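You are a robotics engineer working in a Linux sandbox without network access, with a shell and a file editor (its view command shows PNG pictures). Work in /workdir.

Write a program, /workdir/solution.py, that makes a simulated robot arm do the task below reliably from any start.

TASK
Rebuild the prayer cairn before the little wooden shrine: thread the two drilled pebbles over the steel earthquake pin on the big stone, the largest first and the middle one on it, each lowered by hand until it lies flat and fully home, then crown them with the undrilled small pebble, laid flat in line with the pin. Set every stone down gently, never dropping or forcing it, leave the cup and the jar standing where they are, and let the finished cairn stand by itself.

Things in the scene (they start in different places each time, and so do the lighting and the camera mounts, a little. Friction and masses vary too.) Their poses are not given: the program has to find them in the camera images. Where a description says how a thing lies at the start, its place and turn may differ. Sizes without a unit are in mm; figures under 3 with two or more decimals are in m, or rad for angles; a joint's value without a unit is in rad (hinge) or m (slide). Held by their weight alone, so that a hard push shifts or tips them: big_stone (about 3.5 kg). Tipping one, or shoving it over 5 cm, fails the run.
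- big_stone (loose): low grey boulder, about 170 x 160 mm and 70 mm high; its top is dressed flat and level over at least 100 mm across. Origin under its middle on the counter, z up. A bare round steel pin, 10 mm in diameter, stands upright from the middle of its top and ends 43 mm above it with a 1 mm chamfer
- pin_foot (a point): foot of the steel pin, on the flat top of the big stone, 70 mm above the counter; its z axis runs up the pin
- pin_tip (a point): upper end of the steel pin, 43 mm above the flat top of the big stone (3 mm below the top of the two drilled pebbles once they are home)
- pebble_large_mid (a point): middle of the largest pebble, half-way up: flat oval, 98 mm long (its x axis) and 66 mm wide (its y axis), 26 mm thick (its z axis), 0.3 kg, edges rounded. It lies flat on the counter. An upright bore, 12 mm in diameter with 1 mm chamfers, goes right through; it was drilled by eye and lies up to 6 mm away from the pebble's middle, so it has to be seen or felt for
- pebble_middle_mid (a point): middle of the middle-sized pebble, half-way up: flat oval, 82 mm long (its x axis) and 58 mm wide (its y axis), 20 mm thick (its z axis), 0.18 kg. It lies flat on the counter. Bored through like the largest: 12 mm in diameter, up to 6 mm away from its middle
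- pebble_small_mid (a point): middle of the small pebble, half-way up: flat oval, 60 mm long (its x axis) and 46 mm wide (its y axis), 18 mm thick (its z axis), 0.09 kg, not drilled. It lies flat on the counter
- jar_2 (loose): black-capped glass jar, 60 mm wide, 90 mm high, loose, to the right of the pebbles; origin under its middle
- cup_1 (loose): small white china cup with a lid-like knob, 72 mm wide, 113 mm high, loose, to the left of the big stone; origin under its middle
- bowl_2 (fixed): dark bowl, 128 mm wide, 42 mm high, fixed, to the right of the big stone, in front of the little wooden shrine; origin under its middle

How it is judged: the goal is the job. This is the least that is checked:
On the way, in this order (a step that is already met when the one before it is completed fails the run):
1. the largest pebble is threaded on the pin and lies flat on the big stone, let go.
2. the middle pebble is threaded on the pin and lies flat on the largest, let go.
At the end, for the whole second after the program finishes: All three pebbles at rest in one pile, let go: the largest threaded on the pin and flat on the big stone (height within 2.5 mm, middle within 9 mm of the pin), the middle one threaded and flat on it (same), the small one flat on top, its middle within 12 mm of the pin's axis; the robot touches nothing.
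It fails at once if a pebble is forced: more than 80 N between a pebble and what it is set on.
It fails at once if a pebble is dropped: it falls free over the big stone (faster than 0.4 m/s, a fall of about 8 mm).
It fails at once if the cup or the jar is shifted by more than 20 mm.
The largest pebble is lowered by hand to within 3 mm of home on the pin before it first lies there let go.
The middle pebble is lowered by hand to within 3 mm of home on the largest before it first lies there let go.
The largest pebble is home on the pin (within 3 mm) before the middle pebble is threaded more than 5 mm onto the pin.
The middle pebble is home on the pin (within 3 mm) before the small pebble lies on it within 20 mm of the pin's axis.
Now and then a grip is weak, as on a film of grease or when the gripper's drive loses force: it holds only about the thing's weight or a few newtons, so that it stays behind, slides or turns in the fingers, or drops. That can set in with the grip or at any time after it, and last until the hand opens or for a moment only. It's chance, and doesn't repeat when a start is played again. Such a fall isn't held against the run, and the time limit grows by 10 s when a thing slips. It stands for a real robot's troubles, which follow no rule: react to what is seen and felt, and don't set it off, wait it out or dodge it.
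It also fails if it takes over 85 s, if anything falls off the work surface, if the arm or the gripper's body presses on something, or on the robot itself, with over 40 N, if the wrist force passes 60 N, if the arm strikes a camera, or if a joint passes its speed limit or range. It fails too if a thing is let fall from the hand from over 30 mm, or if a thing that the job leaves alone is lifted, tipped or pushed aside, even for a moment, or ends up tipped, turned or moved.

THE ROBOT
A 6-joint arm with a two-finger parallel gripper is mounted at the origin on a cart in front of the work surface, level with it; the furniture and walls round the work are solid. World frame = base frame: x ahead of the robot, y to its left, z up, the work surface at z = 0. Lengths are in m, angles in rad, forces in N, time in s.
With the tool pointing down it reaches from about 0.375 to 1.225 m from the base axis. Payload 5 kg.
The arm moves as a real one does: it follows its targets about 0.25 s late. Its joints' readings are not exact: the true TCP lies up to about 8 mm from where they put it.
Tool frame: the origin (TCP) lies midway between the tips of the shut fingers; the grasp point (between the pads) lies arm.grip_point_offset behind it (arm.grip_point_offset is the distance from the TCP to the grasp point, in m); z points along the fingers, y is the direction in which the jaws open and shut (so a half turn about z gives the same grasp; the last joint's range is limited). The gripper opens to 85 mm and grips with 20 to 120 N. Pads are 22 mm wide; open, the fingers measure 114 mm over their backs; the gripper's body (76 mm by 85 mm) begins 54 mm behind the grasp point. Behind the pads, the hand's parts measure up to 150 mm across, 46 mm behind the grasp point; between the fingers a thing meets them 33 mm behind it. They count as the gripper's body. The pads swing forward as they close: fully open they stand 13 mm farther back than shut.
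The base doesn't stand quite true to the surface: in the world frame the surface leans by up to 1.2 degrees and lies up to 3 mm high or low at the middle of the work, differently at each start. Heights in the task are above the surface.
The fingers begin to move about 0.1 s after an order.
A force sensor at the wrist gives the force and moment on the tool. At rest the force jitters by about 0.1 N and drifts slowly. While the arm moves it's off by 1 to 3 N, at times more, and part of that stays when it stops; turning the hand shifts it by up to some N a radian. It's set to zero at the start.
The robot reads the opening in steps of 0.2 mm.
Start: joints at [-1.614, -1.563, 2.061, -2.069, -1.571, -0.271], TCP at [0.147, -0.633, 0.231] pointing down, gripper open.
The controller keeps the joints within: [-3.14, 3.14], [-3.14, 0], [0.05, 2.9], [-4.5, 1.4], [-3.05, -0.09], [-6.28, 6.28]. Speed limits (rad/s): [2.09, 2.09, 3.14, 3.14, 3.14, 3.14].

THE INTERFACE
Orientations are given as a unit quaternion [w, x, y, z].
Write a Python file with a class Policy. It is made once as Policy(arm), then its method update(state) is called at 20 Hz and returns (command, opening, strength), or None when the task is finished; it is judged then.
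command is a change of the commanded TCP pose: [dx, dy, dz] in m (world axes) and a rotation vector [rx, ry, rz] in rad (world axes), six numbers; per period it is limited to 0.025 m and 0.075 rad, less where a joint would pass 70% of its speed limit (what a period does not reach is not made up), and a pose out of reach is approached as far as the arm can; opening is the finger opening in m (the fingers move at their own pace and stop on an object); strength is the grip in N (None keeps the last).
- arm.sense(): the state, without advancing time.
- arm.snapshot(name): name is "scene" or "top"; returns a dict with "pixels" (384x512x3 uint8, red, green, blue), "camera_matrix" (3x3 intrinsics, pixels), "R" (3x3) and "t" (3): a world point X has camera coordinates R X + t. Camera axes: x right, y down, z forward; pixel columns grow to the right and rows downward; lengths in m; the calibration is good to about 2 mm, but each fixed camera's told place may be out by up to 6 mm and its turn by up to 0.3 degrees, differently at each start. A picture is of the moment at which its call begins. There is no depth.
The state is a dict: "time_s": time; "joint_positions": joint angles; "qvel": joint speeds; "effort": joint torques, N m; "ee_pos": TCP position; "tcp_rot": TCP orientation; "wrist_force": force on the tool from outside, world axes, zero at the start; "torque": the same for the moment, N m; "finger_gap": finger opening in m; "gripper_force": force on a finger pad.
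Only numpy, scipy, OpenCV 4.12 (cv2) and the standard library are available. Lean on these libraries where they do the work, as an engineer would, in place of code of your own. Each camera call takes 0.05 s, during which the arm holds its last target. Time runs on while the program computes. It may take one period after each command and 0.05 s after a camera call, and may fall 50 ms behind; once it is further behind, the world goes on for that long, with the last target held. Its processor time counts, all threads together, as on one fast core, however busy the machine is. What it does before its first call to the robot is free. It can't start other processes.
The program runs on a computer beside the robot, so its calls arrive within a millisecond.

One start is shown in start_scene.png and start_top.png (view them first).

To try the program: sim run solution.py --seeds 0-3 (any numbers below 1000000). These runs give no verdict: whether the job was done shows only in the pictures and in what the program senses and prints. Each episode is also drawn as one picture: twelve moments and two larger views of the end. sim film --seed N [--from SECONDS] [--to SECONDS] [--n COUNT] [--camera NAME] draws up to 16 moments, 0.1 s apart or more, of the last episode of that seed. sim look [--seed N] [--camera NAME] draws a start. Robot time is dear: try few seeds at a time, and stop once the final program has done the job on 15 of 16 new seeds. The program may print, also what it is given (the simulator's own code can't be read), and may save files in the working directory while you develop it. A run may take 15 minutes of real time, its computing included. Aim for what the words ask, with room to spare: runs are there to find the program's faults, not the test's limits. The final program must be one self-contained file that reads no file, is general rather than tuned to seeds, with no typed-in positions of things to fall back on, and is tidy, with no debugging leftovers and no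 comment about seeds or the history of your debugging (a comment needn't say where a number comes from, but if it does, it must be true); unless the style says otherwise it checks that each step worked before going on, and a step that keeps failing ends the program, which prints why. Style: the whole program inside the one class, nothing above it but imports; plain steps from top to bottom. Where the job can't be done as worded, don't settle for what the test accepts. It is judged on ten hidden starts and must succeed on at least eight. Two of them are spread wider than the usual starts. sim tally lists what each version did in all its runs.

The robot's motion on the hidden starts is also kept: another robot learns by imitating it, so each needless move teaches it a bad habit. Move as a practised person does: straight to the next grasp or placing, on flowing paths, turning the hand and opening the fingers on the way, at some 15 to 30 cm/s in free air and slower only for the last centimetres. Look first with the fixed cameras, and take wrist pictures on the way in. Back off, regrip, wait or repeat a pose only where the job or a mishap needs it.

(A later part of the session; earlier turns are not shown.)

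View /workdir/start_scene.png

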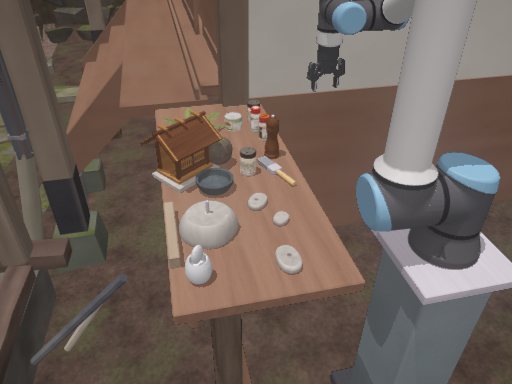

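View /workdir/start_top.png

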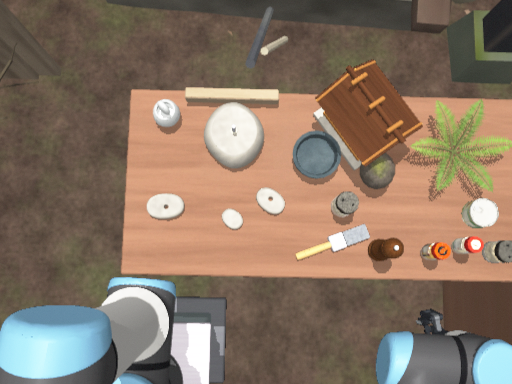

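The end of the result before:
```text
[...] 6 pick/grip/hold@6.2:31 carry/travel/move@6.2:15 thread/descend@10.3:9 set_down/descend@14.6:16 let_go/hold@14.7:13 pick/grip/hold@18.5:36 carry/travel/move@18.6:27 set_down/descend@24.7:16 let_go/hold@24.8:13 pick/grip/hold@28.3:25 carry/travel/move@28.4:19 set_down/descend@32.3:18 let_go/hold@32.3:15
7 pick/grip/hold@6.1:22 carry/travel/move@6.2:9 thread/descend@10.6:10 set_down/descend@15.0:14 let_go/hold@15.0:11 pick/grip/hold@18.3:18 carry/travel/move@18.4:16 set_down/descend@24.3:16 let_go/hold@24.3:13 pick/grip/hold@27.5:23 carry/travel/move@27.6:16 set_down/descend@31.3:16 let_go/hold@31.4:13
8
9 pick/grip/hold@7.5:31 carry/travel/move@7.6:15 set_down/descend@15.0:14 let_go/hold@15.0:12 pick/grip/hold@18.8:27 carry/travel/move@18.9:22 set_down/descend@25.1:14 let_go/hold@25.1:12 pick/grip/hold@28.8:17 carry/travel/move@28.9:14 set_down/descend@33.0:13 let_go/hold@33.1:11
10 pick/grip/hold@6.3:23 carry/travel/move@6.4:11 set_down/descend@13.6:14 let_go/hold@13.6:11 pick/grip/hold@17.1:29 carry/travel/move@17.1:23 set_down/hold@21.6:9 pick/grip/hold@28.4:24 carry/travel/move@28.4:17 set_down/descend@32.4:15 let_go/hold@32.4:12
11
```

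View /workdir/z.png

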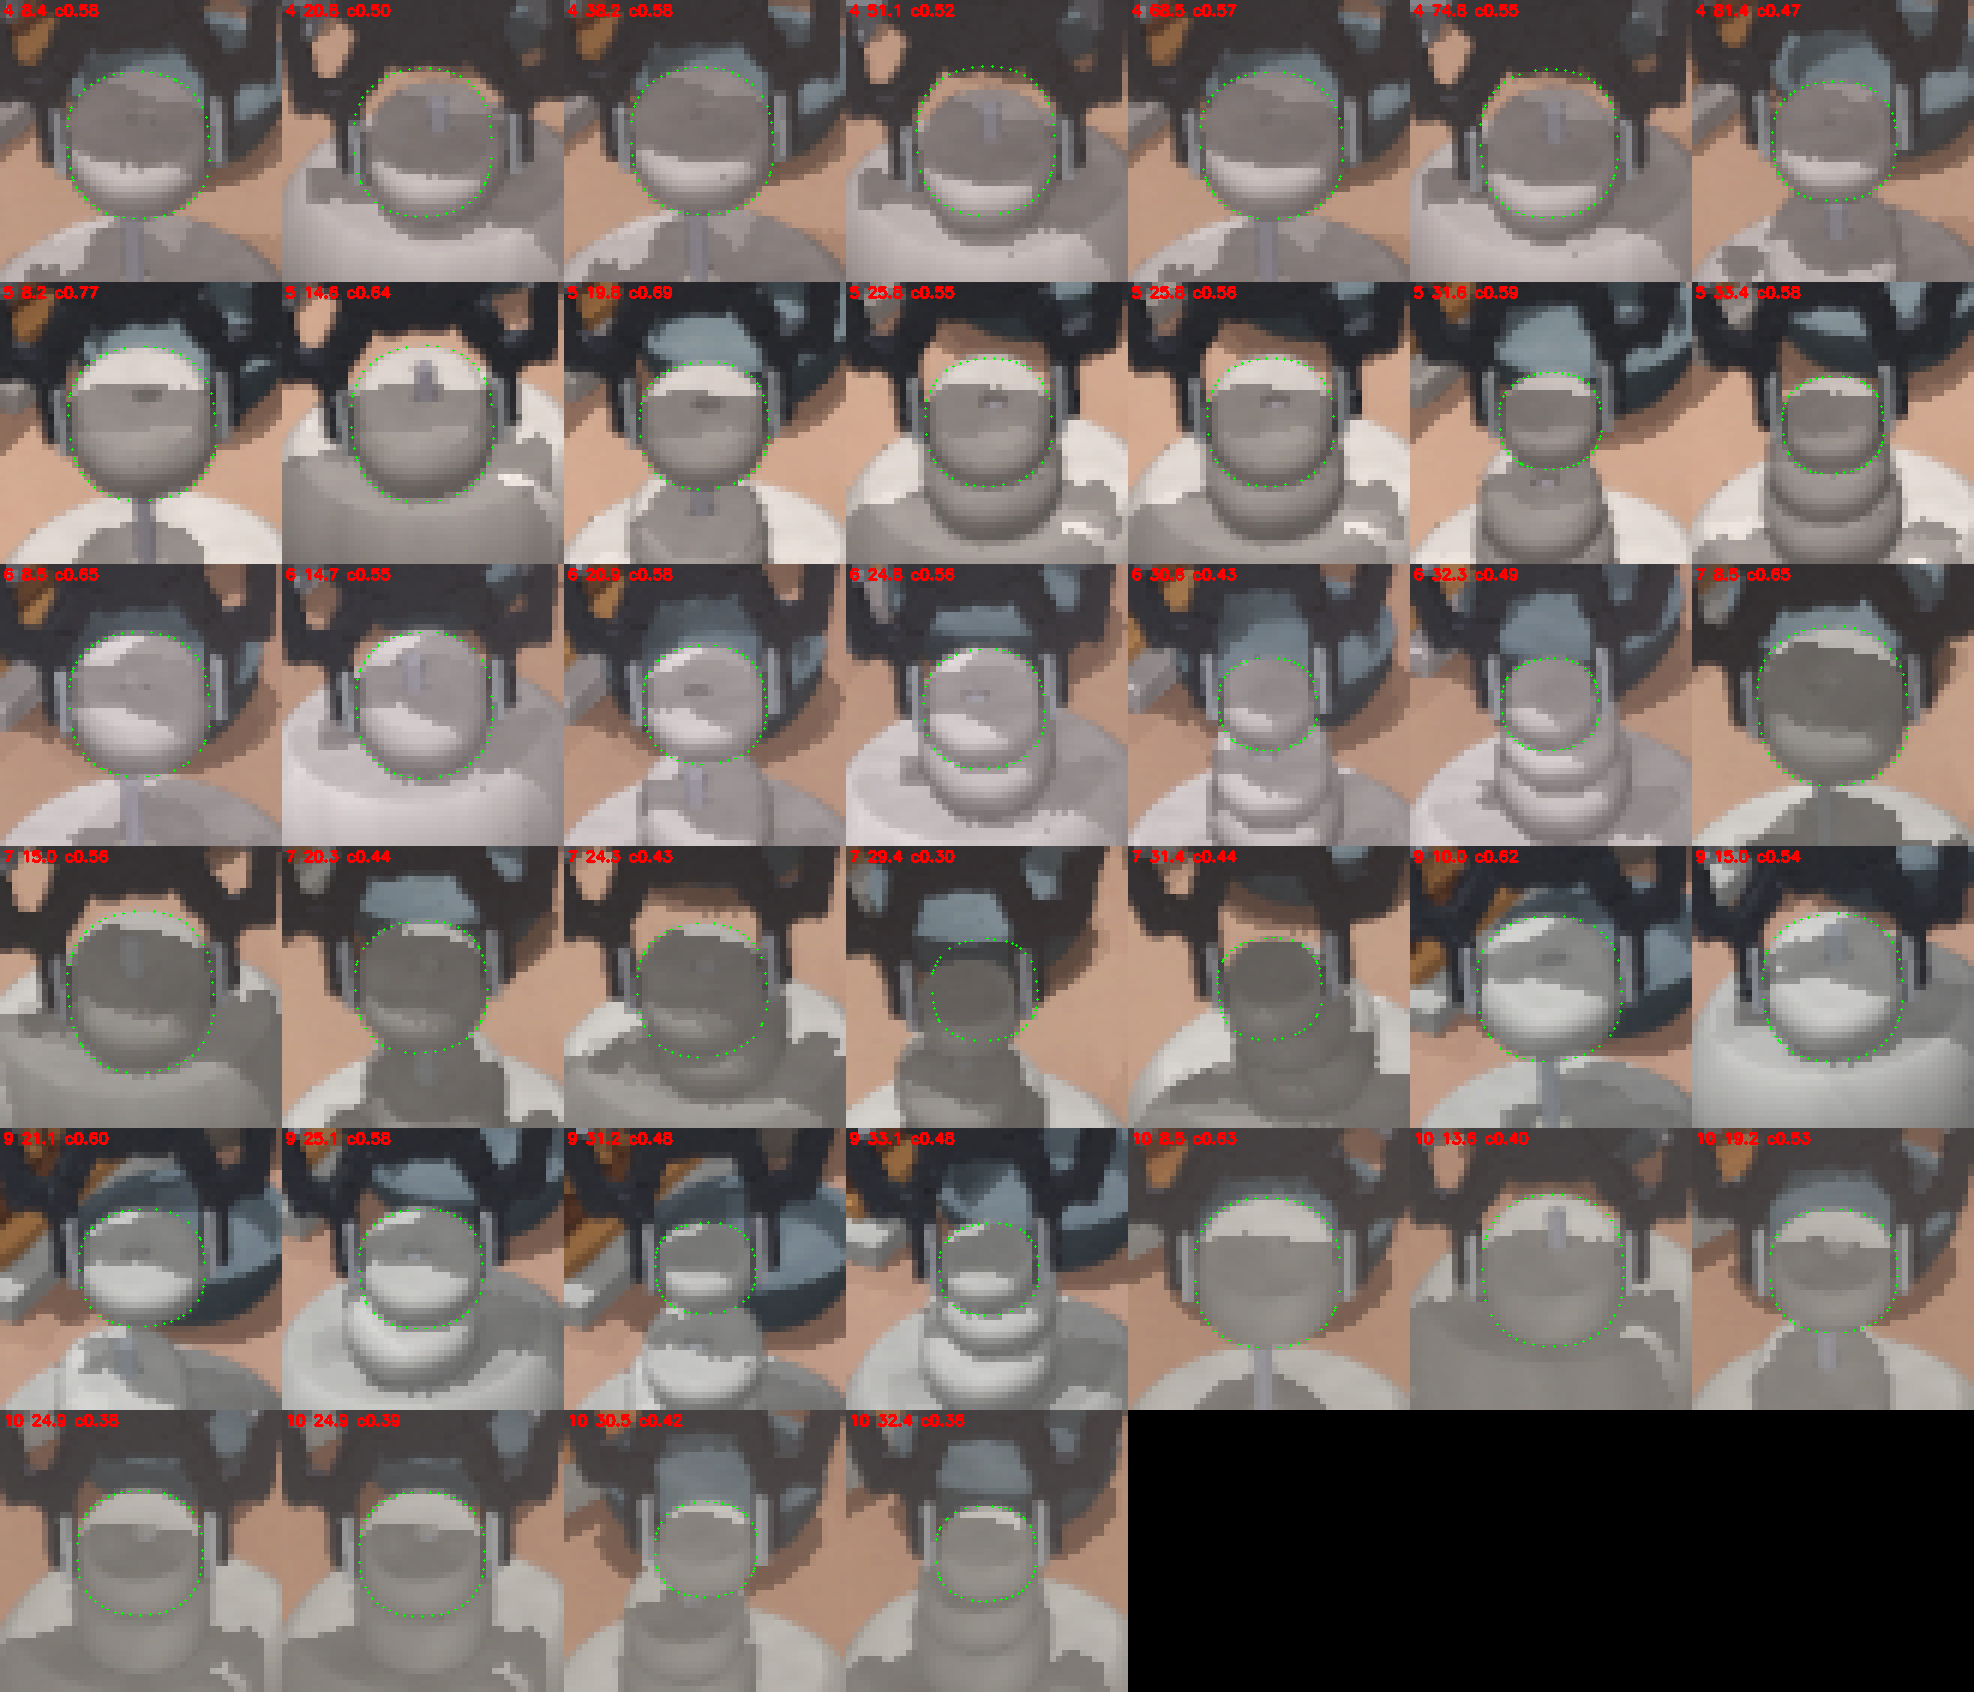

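```bash
cd /workdir; cat > v12.py <<'E'
from off import *
o=[]
for s in (8,11):
    L,P=load(f'd/s{s}.pkl'); a=Arm(P); p=Policy(a); m=p.match; fb=p.find_big_stone
    def g(*x): r=m(*x); print(s,r); return r
    def h(*x): r=fb(*x); print(r*1e3); return r
    p.match=g; p.find_big_stone=h
    try: p.survey()
    except Exception as e: print(e)
    o.append(np.hstack([cv2.resize(a.c['top']['pixels'][60:260,100:400,::-1],None,fx=3,fy=3,interpolation=0),cv2.resize(a.c['scene']['pixels'][120:320,120:340,::-1],None,fx=3,fy=3,interpolation=0)]))
cv2.imwrite('z.png',np.vstack(o))
E
python3 v12.py
```

View /workdir/z.png

```text
[ 864.5 -281. ]
8 (array([-1.4, -3.2]), 0.49604710936546326)
8 (array([ 1.2, -1.8]), 0.3641294836997986)
the pin is not to be seen
[ 616.4 -198.9]
11 (array([-0.4, -1. ]), 0.88591468334198)
11 (array([0.4, 0.6]), 0.3551366329193115)
the pin is not to be seen
```

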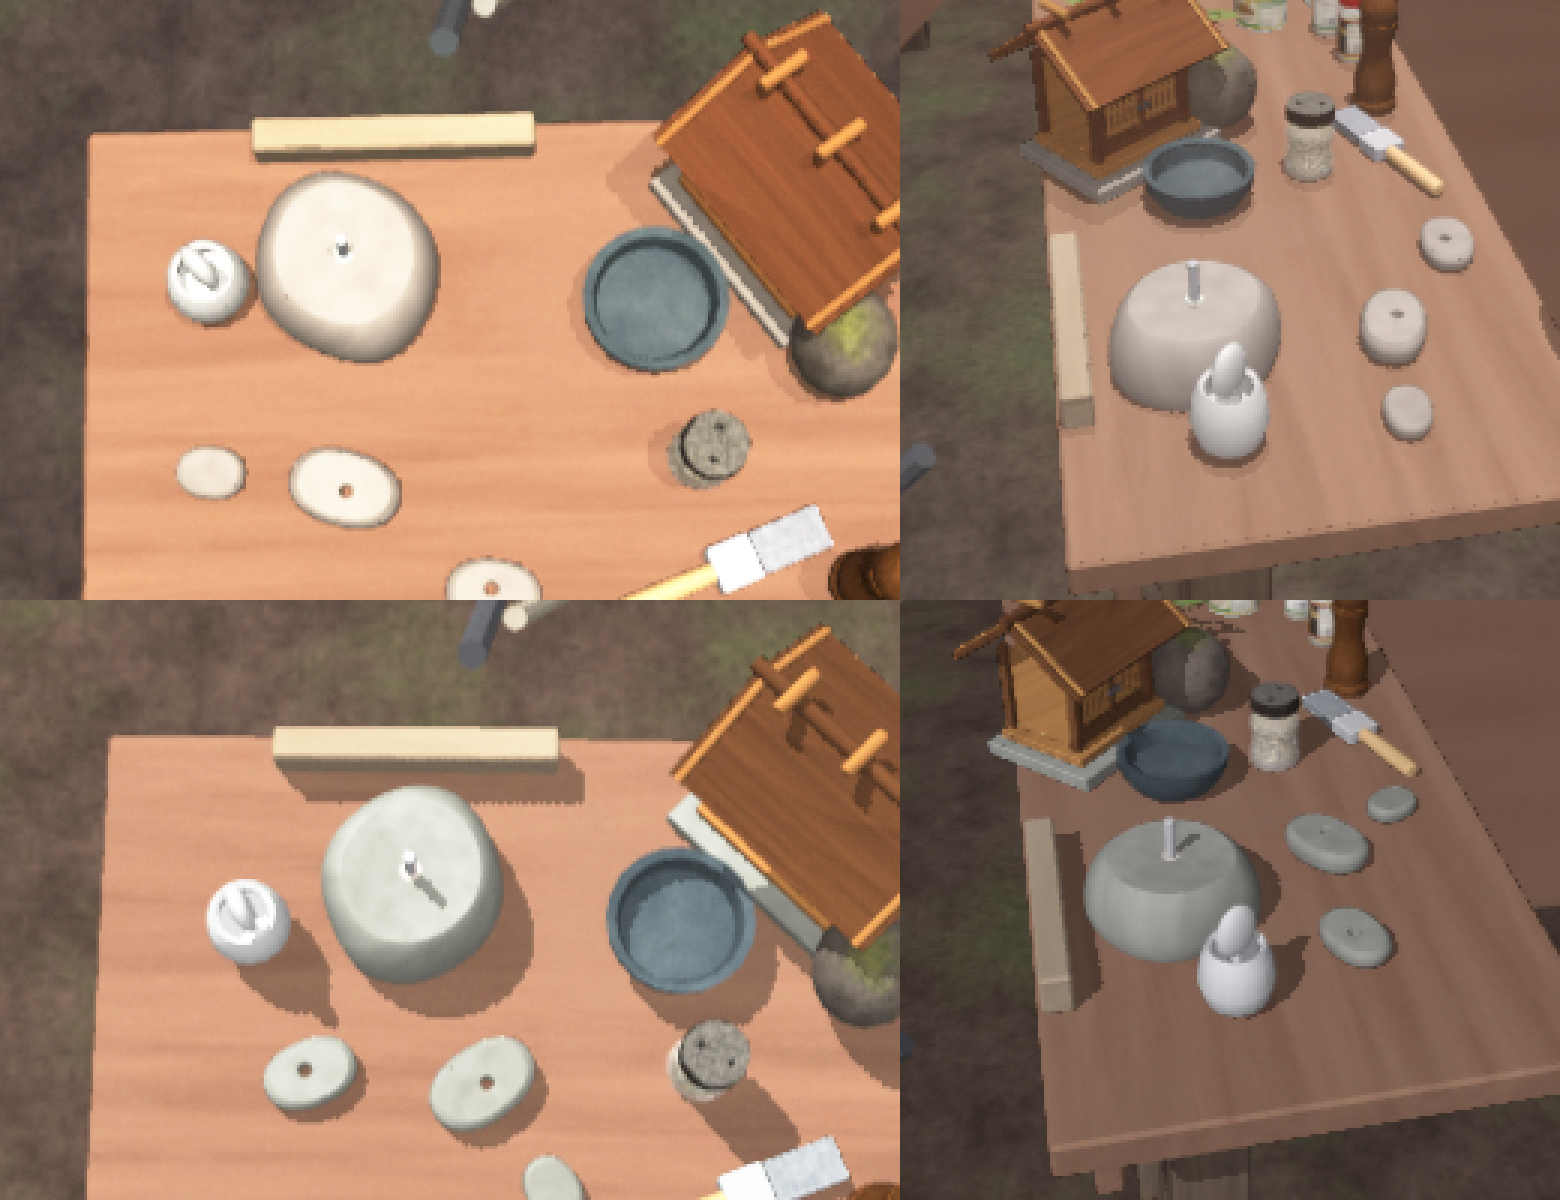

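```bash
cd /workdir; sed -i "s/'d\/g%d_%d.pkl'%(k,os.getpid())/'d\/g%02d_%d.pkl'%(k,os.getpid())/; /print(/d" grab.py; sim run grab.py --seeds 12-35 | tail -1
python3 - <<'E'
import pickle
from ld import load
for s in (8,9,10,11):
    L,P=load(f'd/s{s}.pkl'); d={n:c for _,n,_,c in P[:2]}; d['state']=P[0][2]; pickle.dump(d,open(f'd/gs{s}.pkl','wb'))
from ed import Ed
e=Ed('solution.py'); cut,rep=e.cut,e.rep
cut("    def find_big_stone","    def find_bore",'''    def find_big_stone(self, top, mask):
        """The middle of the widest pale grey thing within reach."""
        pale = mask[1::3, 1::3] & (cv2.medianBlur(top.pixels[..., 2].copy(), 15) > 140)
        inset = cv2.distanceTransform(pale, cv2.DIST_L2, 5)
        rows, columns = np.nonzero(inset > 15)
        places = self.cast(top, np.c_[columns, rows], self.STONE_HEIGHT)
        ahead = (places[:, 0] > 0.35) & (np.linalg.norm(places, axis=1) < 1.0)
        if not ahead.any():
            raise self.GiveUp("the big stone is not to be seen")
        return places[np.argmax(inset[rows, columns] * ahead), :2]

    def find_pin(self, view, tip, reach):
        """The pixel of the pin's tip, near a guess: bluish steel, with a bright end and a bright collar."""
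        foot = tip - self.PIN_LENGTH * self.UP
        centre = np.round(self.project(view, (tip + foot) / 2))

        def draw(*circles):
            return self.stencil(view, [self.circle(*c) for c in circles], centre, 11, 5)

        steel, end = draw((foot, 0.0047), (tip, 0.0047)), draw((tip, 0.0047))
        bright, shaft = end | (draw((foot, 0.008)) & ~steel), steel & ~end
        mask = draw((foot, 0.009), (tip - 0.009 * self.UP, 0.009)) | draw((foot, 0.003), (tip, 0.003))
        red, green, blue = cv2.split(self.patch(view.pixels, centre, 11 + reach, 5))
        by_hue = self.match((2 * blue - red - green) / (green + 1), steel, mask, 5)
        # The light decides whether the shaft is darker or brighter than the stone.
        by_light = [self.match(green, bright + shade * shaft, mask, 5) for shade in (-4, -2, -1, -0.4, 0.2, 0.8)]
        shift, score = self.peak(np.max(by_light, axis=0) + 0.5 * by_hue, 5)
        if score < 0.6:
            raise self.GiveUp("the pin is not to be seen")
        return self.project(view, tip) + shift

''')
cut("    def match(","    # ------------------------------------------------------------------ seeing",'''    def match(self, image, template, mask, zoom):
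        """Correlation of an enlarged image with a template, blurred as the camera would."""
        template = cv2.blur(cv2.blur(template.astype(np.float32), (zoom, zoom)), (zoom, zoom))
        scores = cv2.matchTemplate(image, template, cv2.TM_CCOEFF_NORMED, mask=mask.astype(np.float32))
        return np.where(abs(scores) <= 1, scores, 0)

    def peak(self, scores, zoom):
        """The best match's shift from the middle, in camera pixels, and its score."""
        _, score, _, place = cv2.minMaxLoc(scores)
        return (np.array(place) - (len(scores) - 1) / 2) / zoom, score

''')
rep("self.match(self.patch(top.pixels[..., 2], centre, 9, 5), -1.0 * spot, surround, 5)","self.peak(self.match(self.patch(top.pixels[..., 2], centre, 9, 5), ~spot, surround, 5), 5)")
cut("        colour = view.pixels.astype(np.float32)\n        inside","    def find_cap",'''        colour = view.pixels.astype(np.float32)
        body, inside, outside = (
            cv2.remap(colour, (outline + side * normals + shifts).astype(np.float32), None, cv2.INTER_LINEAR)
            for side in (-1.7, -0.7, 0.7)
        )
        # An edge counts by its change of light and of hue, and only with the pebble's colour within it.
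        change = inside - outside
        contrast = np.tanh(np.hypot(change.mean(axis=2) / 80, (change[..., 0] - change[..., 2]) / 35))
        centre = self.project(view, mid)
        hue = np.median(self.redness(self.patch(view.pixels, centre, 4, 1)))
        stony = np.clip(2 - abs(self.redness(body) - hue) / 0.1, 0, 1) * np.clip(body.mean(axis=2) / 20 - 2.5, 0, 1)
        scores = (contrast * stony).mean(axis=1) * (abs(hue) < 0.25)
        return centre + shifts[np.argmax(scores), 0], scores.max()

''')
rep('''        grey = colour.mean(axis=2)
        redness = (colour[..., 0] - colour[..., 2]) / (grey + 1)
''','''        grey, redness = colour.mean(axis=2), self.redness(colour)
''')
rep("    def stone_outlines",'''    def redness(self, colour):
        return (colour[..., 0] - colour[..., 2]) / (colour.mean(axis=-1) + 1)

    def stone_outlines''')
E
cat > v10.py <<'E'
from off import *
import glob,pickle
ims=[]
for f in sorted(glob.glob('d/g*')):
    d=pickle.load(open(f,'rb')); a=Arm([(0,n,d['state'],d[n]) for n in('top','scene')]); p=Policy(a); t=time.time()
    fo=p.fit_outline; R=[]; pk=p.peak; fp=p.find_pin; S=[]; im=[]
    def g(*x,**k): r=fo(*x,**k); R.append(round(float(r[1]),2)); return r
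    def h(*x): r=pk(*x); S.append(r); return r
    def k(v,tip,reach):
        r=fp(v,tip,reach); c=np.round(r+[0,4]); i=cv2.resize(cv2.getRectSubPix(v.pixels,(19,23),c)[...,::-1],None,fx=8,fy=8,interpolation=0)
        for z in (0,.043):
            for q in p.project(v,p.circle(tip-z*p.UP,.005,10))+r-p.project(v,tip): cv2.circle(i,tuple(map(int,(q-c+[9.5,11.5])*8)),1,(0,0,255),-1)
        im.append(i); return r
    p.fit_outline=g; p.peak=h; p.find_pin=k
    try: pb=p.survey()
    except Exception as e: print(f,'FAIL',e,S); continue
    ims.append(np.vstack(im))
    print(f[2:6],p.scene_shift[:2]*1e3,p.plane[:2]*1e3,p.pin_tip*1e3,'%.1f'%((p.pin_tip[2]-p.counter(p.pin_tip))*1e3),R,*['%s %.2f'%x for x in S[:2]],'%.2f'%min(x[1] for x in S[2:]),*[x.bore[:2]*1e3 for x in pb[:2]],'%.2f'%(time.time()-t))
ims+=[ims[0]*0]*(-len(ims)%12)
cv2.imwrite('z.png',np.vstack([np.hstack(ims[i:i+12]) for i in range(0,len(ims),12)]))
E
python3 v10.py
```

View /workdir/z.png

```text
24 run
g08_ [-9.1 -0.9] [-6.3  6.1] [ 653.  -165.7  112.4] 112.9 [0.72, 0.75, 0.77] [-1.2 -2.4] 1.05 [ 3.2 -0.4] 1.39 0.98 [-3.5  3.3] [-2.9  3. ] 0.33
g09_ [4.9 1.8] [14.9 -2.3] [ 643.6 -201.3  115.2] 113.2 [0.71, 0.71, 0.7] [-0.4 -5. ] 1.05 [-1.2  0. ] 1.30 0.98 [-2.6  3.9] [ 2.2 -2.4] 0.22
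g0_8 [-12.6  -2.1] [-1.5 11.1] [ 646.3 -218.7  112.5] 112.9 [0.73, 0.75, 0.76] [ 1.  -3.2] 1.07 [ 4.4 -1. ] 1.33 0.97 [-2.9  2.6] [-2.8  3. ] 0.30
g10_ [-1.4  7.8] [ 3.7 26.1] [ 640.9 -168.7  114.1] 112.9 [0.8, 0.79, 0.84] [-1.4 -3. ] 0.87 [1.4 1.4] 1.32 0.98 [ 2.2 -2.9] [ 2.5 -2.9] 0.26
g11_ [-1.  -3.9] [11.5 -5.7] [ 631.2 -155.   114.7] 113.1 [0.78, 0.77, 0.79] [-1.4 -1.2] 1.15 [ 0.4 -1.4] 1.37 0.98 [-3.2  3.4] [-2.5  3.3] 0.24
g12_ [-5.4 -8.6] [7.7 9.2] [ 638.1 -154.4  114.7] 113.1 [0.74, 0.78, 0.78] [-1.6 -3.2] 1.06 [ 1.6 -2.8] 1.27 0.97 [ 2.9 -3.3] [ 2.8 -2.1] 0.31
g13_ [10.1 -3.6] [ 1.9 13.7] [ 641.3 -225.1  113.1] 113.0 [0.75, 0.77, 0.78] [-0.2 -2.2] 1.08 [-3.6 -0.2] 1.22 0.98 [-3.1  3. ] [ 3.1 -2.6] 0.33
g14_ [-0.4  3. ] [20.6  9. ] [ 634.7 -174.4  117.1] 113.0 [0.76, 0.79, 0.8] [ 0. -4.] 1.18 [ 1.  -0.6] 1.28 0.99 [ 3.2 -2.4] [ 3.  -2.3] 0.32
g15_ [ 5.3 18.1] [2.4 4.6] [ 637.6 -207.2  113.6] 113.1 [0.76, 0.78, 0.8] [-0.8 -1.6] 1.08 [-0.2  4. ] 1.37 0.98 [-3.2  2.9] [-2.4  2.8] 0.31
g16_ [-2.3  0.8] [ 21.9 -15.5] [ 629.  -205.1  115.5] 113.4 [0.68, 0.73, 0.74] [-3.4 -2.6] 0.90 [ 0.8 -0.8] 1.30 0.98 [-2.6  3. ] [-1.7  3.3] 0.30
g17_ [-4.5 -8. ] [-14.4  -2.8] [ 653.  -181.3  111.2] 112.8 [0.75, 0.76, 0.75] [-1.2 -1.8] 1.02 [ 1.4 -1.2] 1.35 0.98 [ 3.2 -2.8] [-3.5  2.8] 0.31
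g18_ [-4.9 12.1] [-12.    2.2] [ 634.3 -225.3  111.2] 112.8 [0.74, 0.73, 0.76] [-0.4 -3.2] 1.20 [2.4 2.8] 1.39 0.98 [-2.5  3.2] [ 3.1 -3. ] 0.30
g19_ [-5.5  5.9] [ 1.8 -1.9] [ 644.9 -188.8  113.2] 112.9 [0.77, 0.77, 0.78] [1.8 0. ] 1.22 [2.8 1. ] 0.97 0.98 [ 3.8 -2.7] [ 2.7 -2.1] 0.29
g1_8 [10.6  1.5] [-12.7   8.1] [ 635.7 -151.3  111. ] 112.8 [0.74, 0.77, 0.78] [-0.8 -1.2] 1.08 [-3.2  1.6] 1.33 0.98 [-3.4  3.8] [ 2.6 -3.5] 0.30
g20_ [ 5.6 -6.5] [13.  11.9] [ 627.  -198.4  115.6] 113.1 [0.79, 0.8, 0.82] [0. 0.] 1.21 [-2.  -1.8] 1.38 0.98 [ 2.9 -3.1] [ 2.4 -2.8] 0.29
g21_ [-3.8  4. ] [-13.2  -5.7] [ 625.6 -240.4  110.6] 113.0 [0.63, 0.68, 0.67] [-0.2 -0.2] 1.27 [1.6 1.4] 1.19 0.98 [-3.1  2.8] [-2.5  2.6] 0.29
g22_ [ 9.8 13. ] [-7.4  2.7] [ 631.8 -216.4  112. ] 112.8 [0.8, 0.79, 0.82] [-1.4 -4.6] 1.27 [-2.2  3.4] 1.33 0.98 [-2.8  3.5] [ 3.1 -2.8] 0.29
g23_ [-1.6 11. ] [17.6 17.3] [ 645.7 -215.5  115.9] 113.2 [0.8, 0.82, 0.82] [-1.6 -2.2] 1.17 [1.8 1.4] 1.35 0.98 [ 2.9 -2.4] [ 2.8 -2.3] 0.34
g24_ [ 8.4 -6. ] [  7.6 -26.2] [ 622.7 -192.5  114.1] 113.0 [0.76, 0.76, 0.74] [-1.  -3.4] 1.28 [-3.2 -1. ] 1.33 0.97 [ 3.2 -2.5] [ 2.4 -3. ] 0.33
g25_ [-3.5  0.4] [12.8  3.1] [ 645.4 -157.3  115.1] 113.1 [0.69, 0.68, 0.71] [-1.  -0.6] 1.32 [ 1.4 -0.8] 1.30 0.98 [ 3.  -2.7] [ 2.7 -2.7] 0.30
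g26_ [6.8 7.9] [ 16.  -13.3] [ 623.5 -205.8  115.3] 113.1 [0.74, 0.76, 0.78] [-2.  -1.2] 1.12 [-1.8  1.2] 1.24 0.98 [ 3.3 -1.7] [ 3.4 -2.6] 0.29
g27_ [ -7.8 -10.3] [21.1  2.9] [ 654.4 -233.3  116.3] 113.3 [0.75, 0.77, 0.77] [-0.4  0.4] 1.01 [ 2.6 -3.4] 1.11 0.98 [ 2.2 -3.3] [-2.9  3.2] 0.37
g28_ [-6.4 -0.9] [-12.7  -1.4] [ 637.8 -190.7  111.4] 112.9 [0.69, 0.7, 0.7] [-2.4 -2.4] 1.28 [2.2 0. ] 1.38 0.98 [-2.9  3.3] [-3.2  2.9] 0.29
g29_ [ -6.1 -16.4] [ 4.7 -2.8] [ 630.6 -180.2  113.8] 113.1 [0.8, 0.84, 0.82] [-0.8 -1.6] 1.22 [ 1.2 -4. ] 1.36 0.98 [ 3.2 -2.7] [-2.9  2.6] 0.30
g2_8 [-3.  16.6] [ 4.2 30.2] [ 637.3 -214.5  114.2] 112.8 [0.76, 0.77, 0.79] [ 2.  -3.2] 0.93 [3.  3.2] 1.17 0.98 [ 3.6 -2.9] [ 3.3 -3. ] 0.25
g30_ [8.  4.3] [-6.9  4.2] [ 622.2 -172.1  112.2] 112.9 [0.71, 0.73, 0.76] [-1. -1.] 1.10 [-2.6  1.6] 1.36 0.98 [ 3.1 -2.7] [ 2.2 -2.5] 0.26
g31_ [ -2.8 -13.7] [-2.6  3.4] [ 634.3 -201.   112.8] 113.1 [0.77, 0.78, 0.81] [ 2.4 -1.6] 0.86 [ 0.4 -2.8] 1.25 0.98 [-2.4  2.3] [-2.7  2.9] 0.26
g3_8 [4.2 7.9] [24.3  6.8] [ 625.6 -225.3  116.6] 113.3 [0.77, 0.78, 0.77] [ 0.  -2.4] 1.31 [-0.4  0.8] 1.36 0.98 [ 2.8 -2.7] [ 2.9 -3.1] 0.31
g4_9 [ 2.9 -2.7] [-8.2  0.4] [ 641.9 -212.5  111.8] 112.9 [0.74, 0.78, 0.78] [-0.6 -2.6] 1.17 [-1.2  0. ] 1.30 0.98 [ 2.5 -3.3] [ 2.1 -3.1] 0.32
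g5_9 [ 6.7 -3.4] [-1.7 14. ] [ 644.4 -173.6  113.2] 112.9 [0.81, 0.8, 0.84] [-1. -3.] 1.13 [-2.4 -0.4] 1.40 0.98 [-3.9  3.5] [-3.   2.7] 0.37
g6_9 [  3.4 -11.5] [-17.4  -7.2] [ 644.4 -195.5  109.6] 113.0 [0.75, 0.79, 0.79] [-0.4 -3.4] 1.27 [-2.2 -1.2] 1.38 0.98 [-3.1  3. ] [-2.9  3. ] 0.31
g7_9 [-7.1  3.6] [13.7 20.2] [ 643.3 -163.8  115.1] 113.1 [0.78, 0.8, 0.8] [-0.4 -1.6] 1.08 [ 3.2 -0.2] 1.34 0.98 [ 2.6 -2.4] [-2.9  3. ] 0.32
gs10 [-2.2  1.2] [-7.1  7. ] [ 636.1 -195.1  112.3] 113.1 [0.71, 0.74, 0.76] [-0.6 -3. ] 1.14 [0.8 0.4] 1.32 0.98 [-3.3  2.9] [-3.   3.6] 0.32
gs11 [5.9 1.4] [-6.1 -3.1] [ 619.7 -197.5  111.8] 112.8 [0.7, 0.72, 0.74] [0.2 1.4] 1.20 [-2.4  0.8] 1.23 0.98 [-2.6  2.5] [ 2.7 -2.8] 0.31
gs8. [5.9 1.5] [-0.2 -3. ] [ 633.6 -158.1  113. ] 113.0 [0.73, 0.77, 0.75] [ 1.  -1.6] 1.16 [-1.8  0.6] 1.39 0.98 [-3.1  3.4] [ 2.5 -3.3] 0.27
gs9. [-8.5  8. ] [-10.1   1.3] [ 655.4 -212.8  111.3] 112.9 [0.8, 0.83, 0.84] [ 1.  -0.8] 1.25 [3.8 1.8] 1.26 0.98 [-3.1  2.9] [ 3.2 -3.4] 0.24
```

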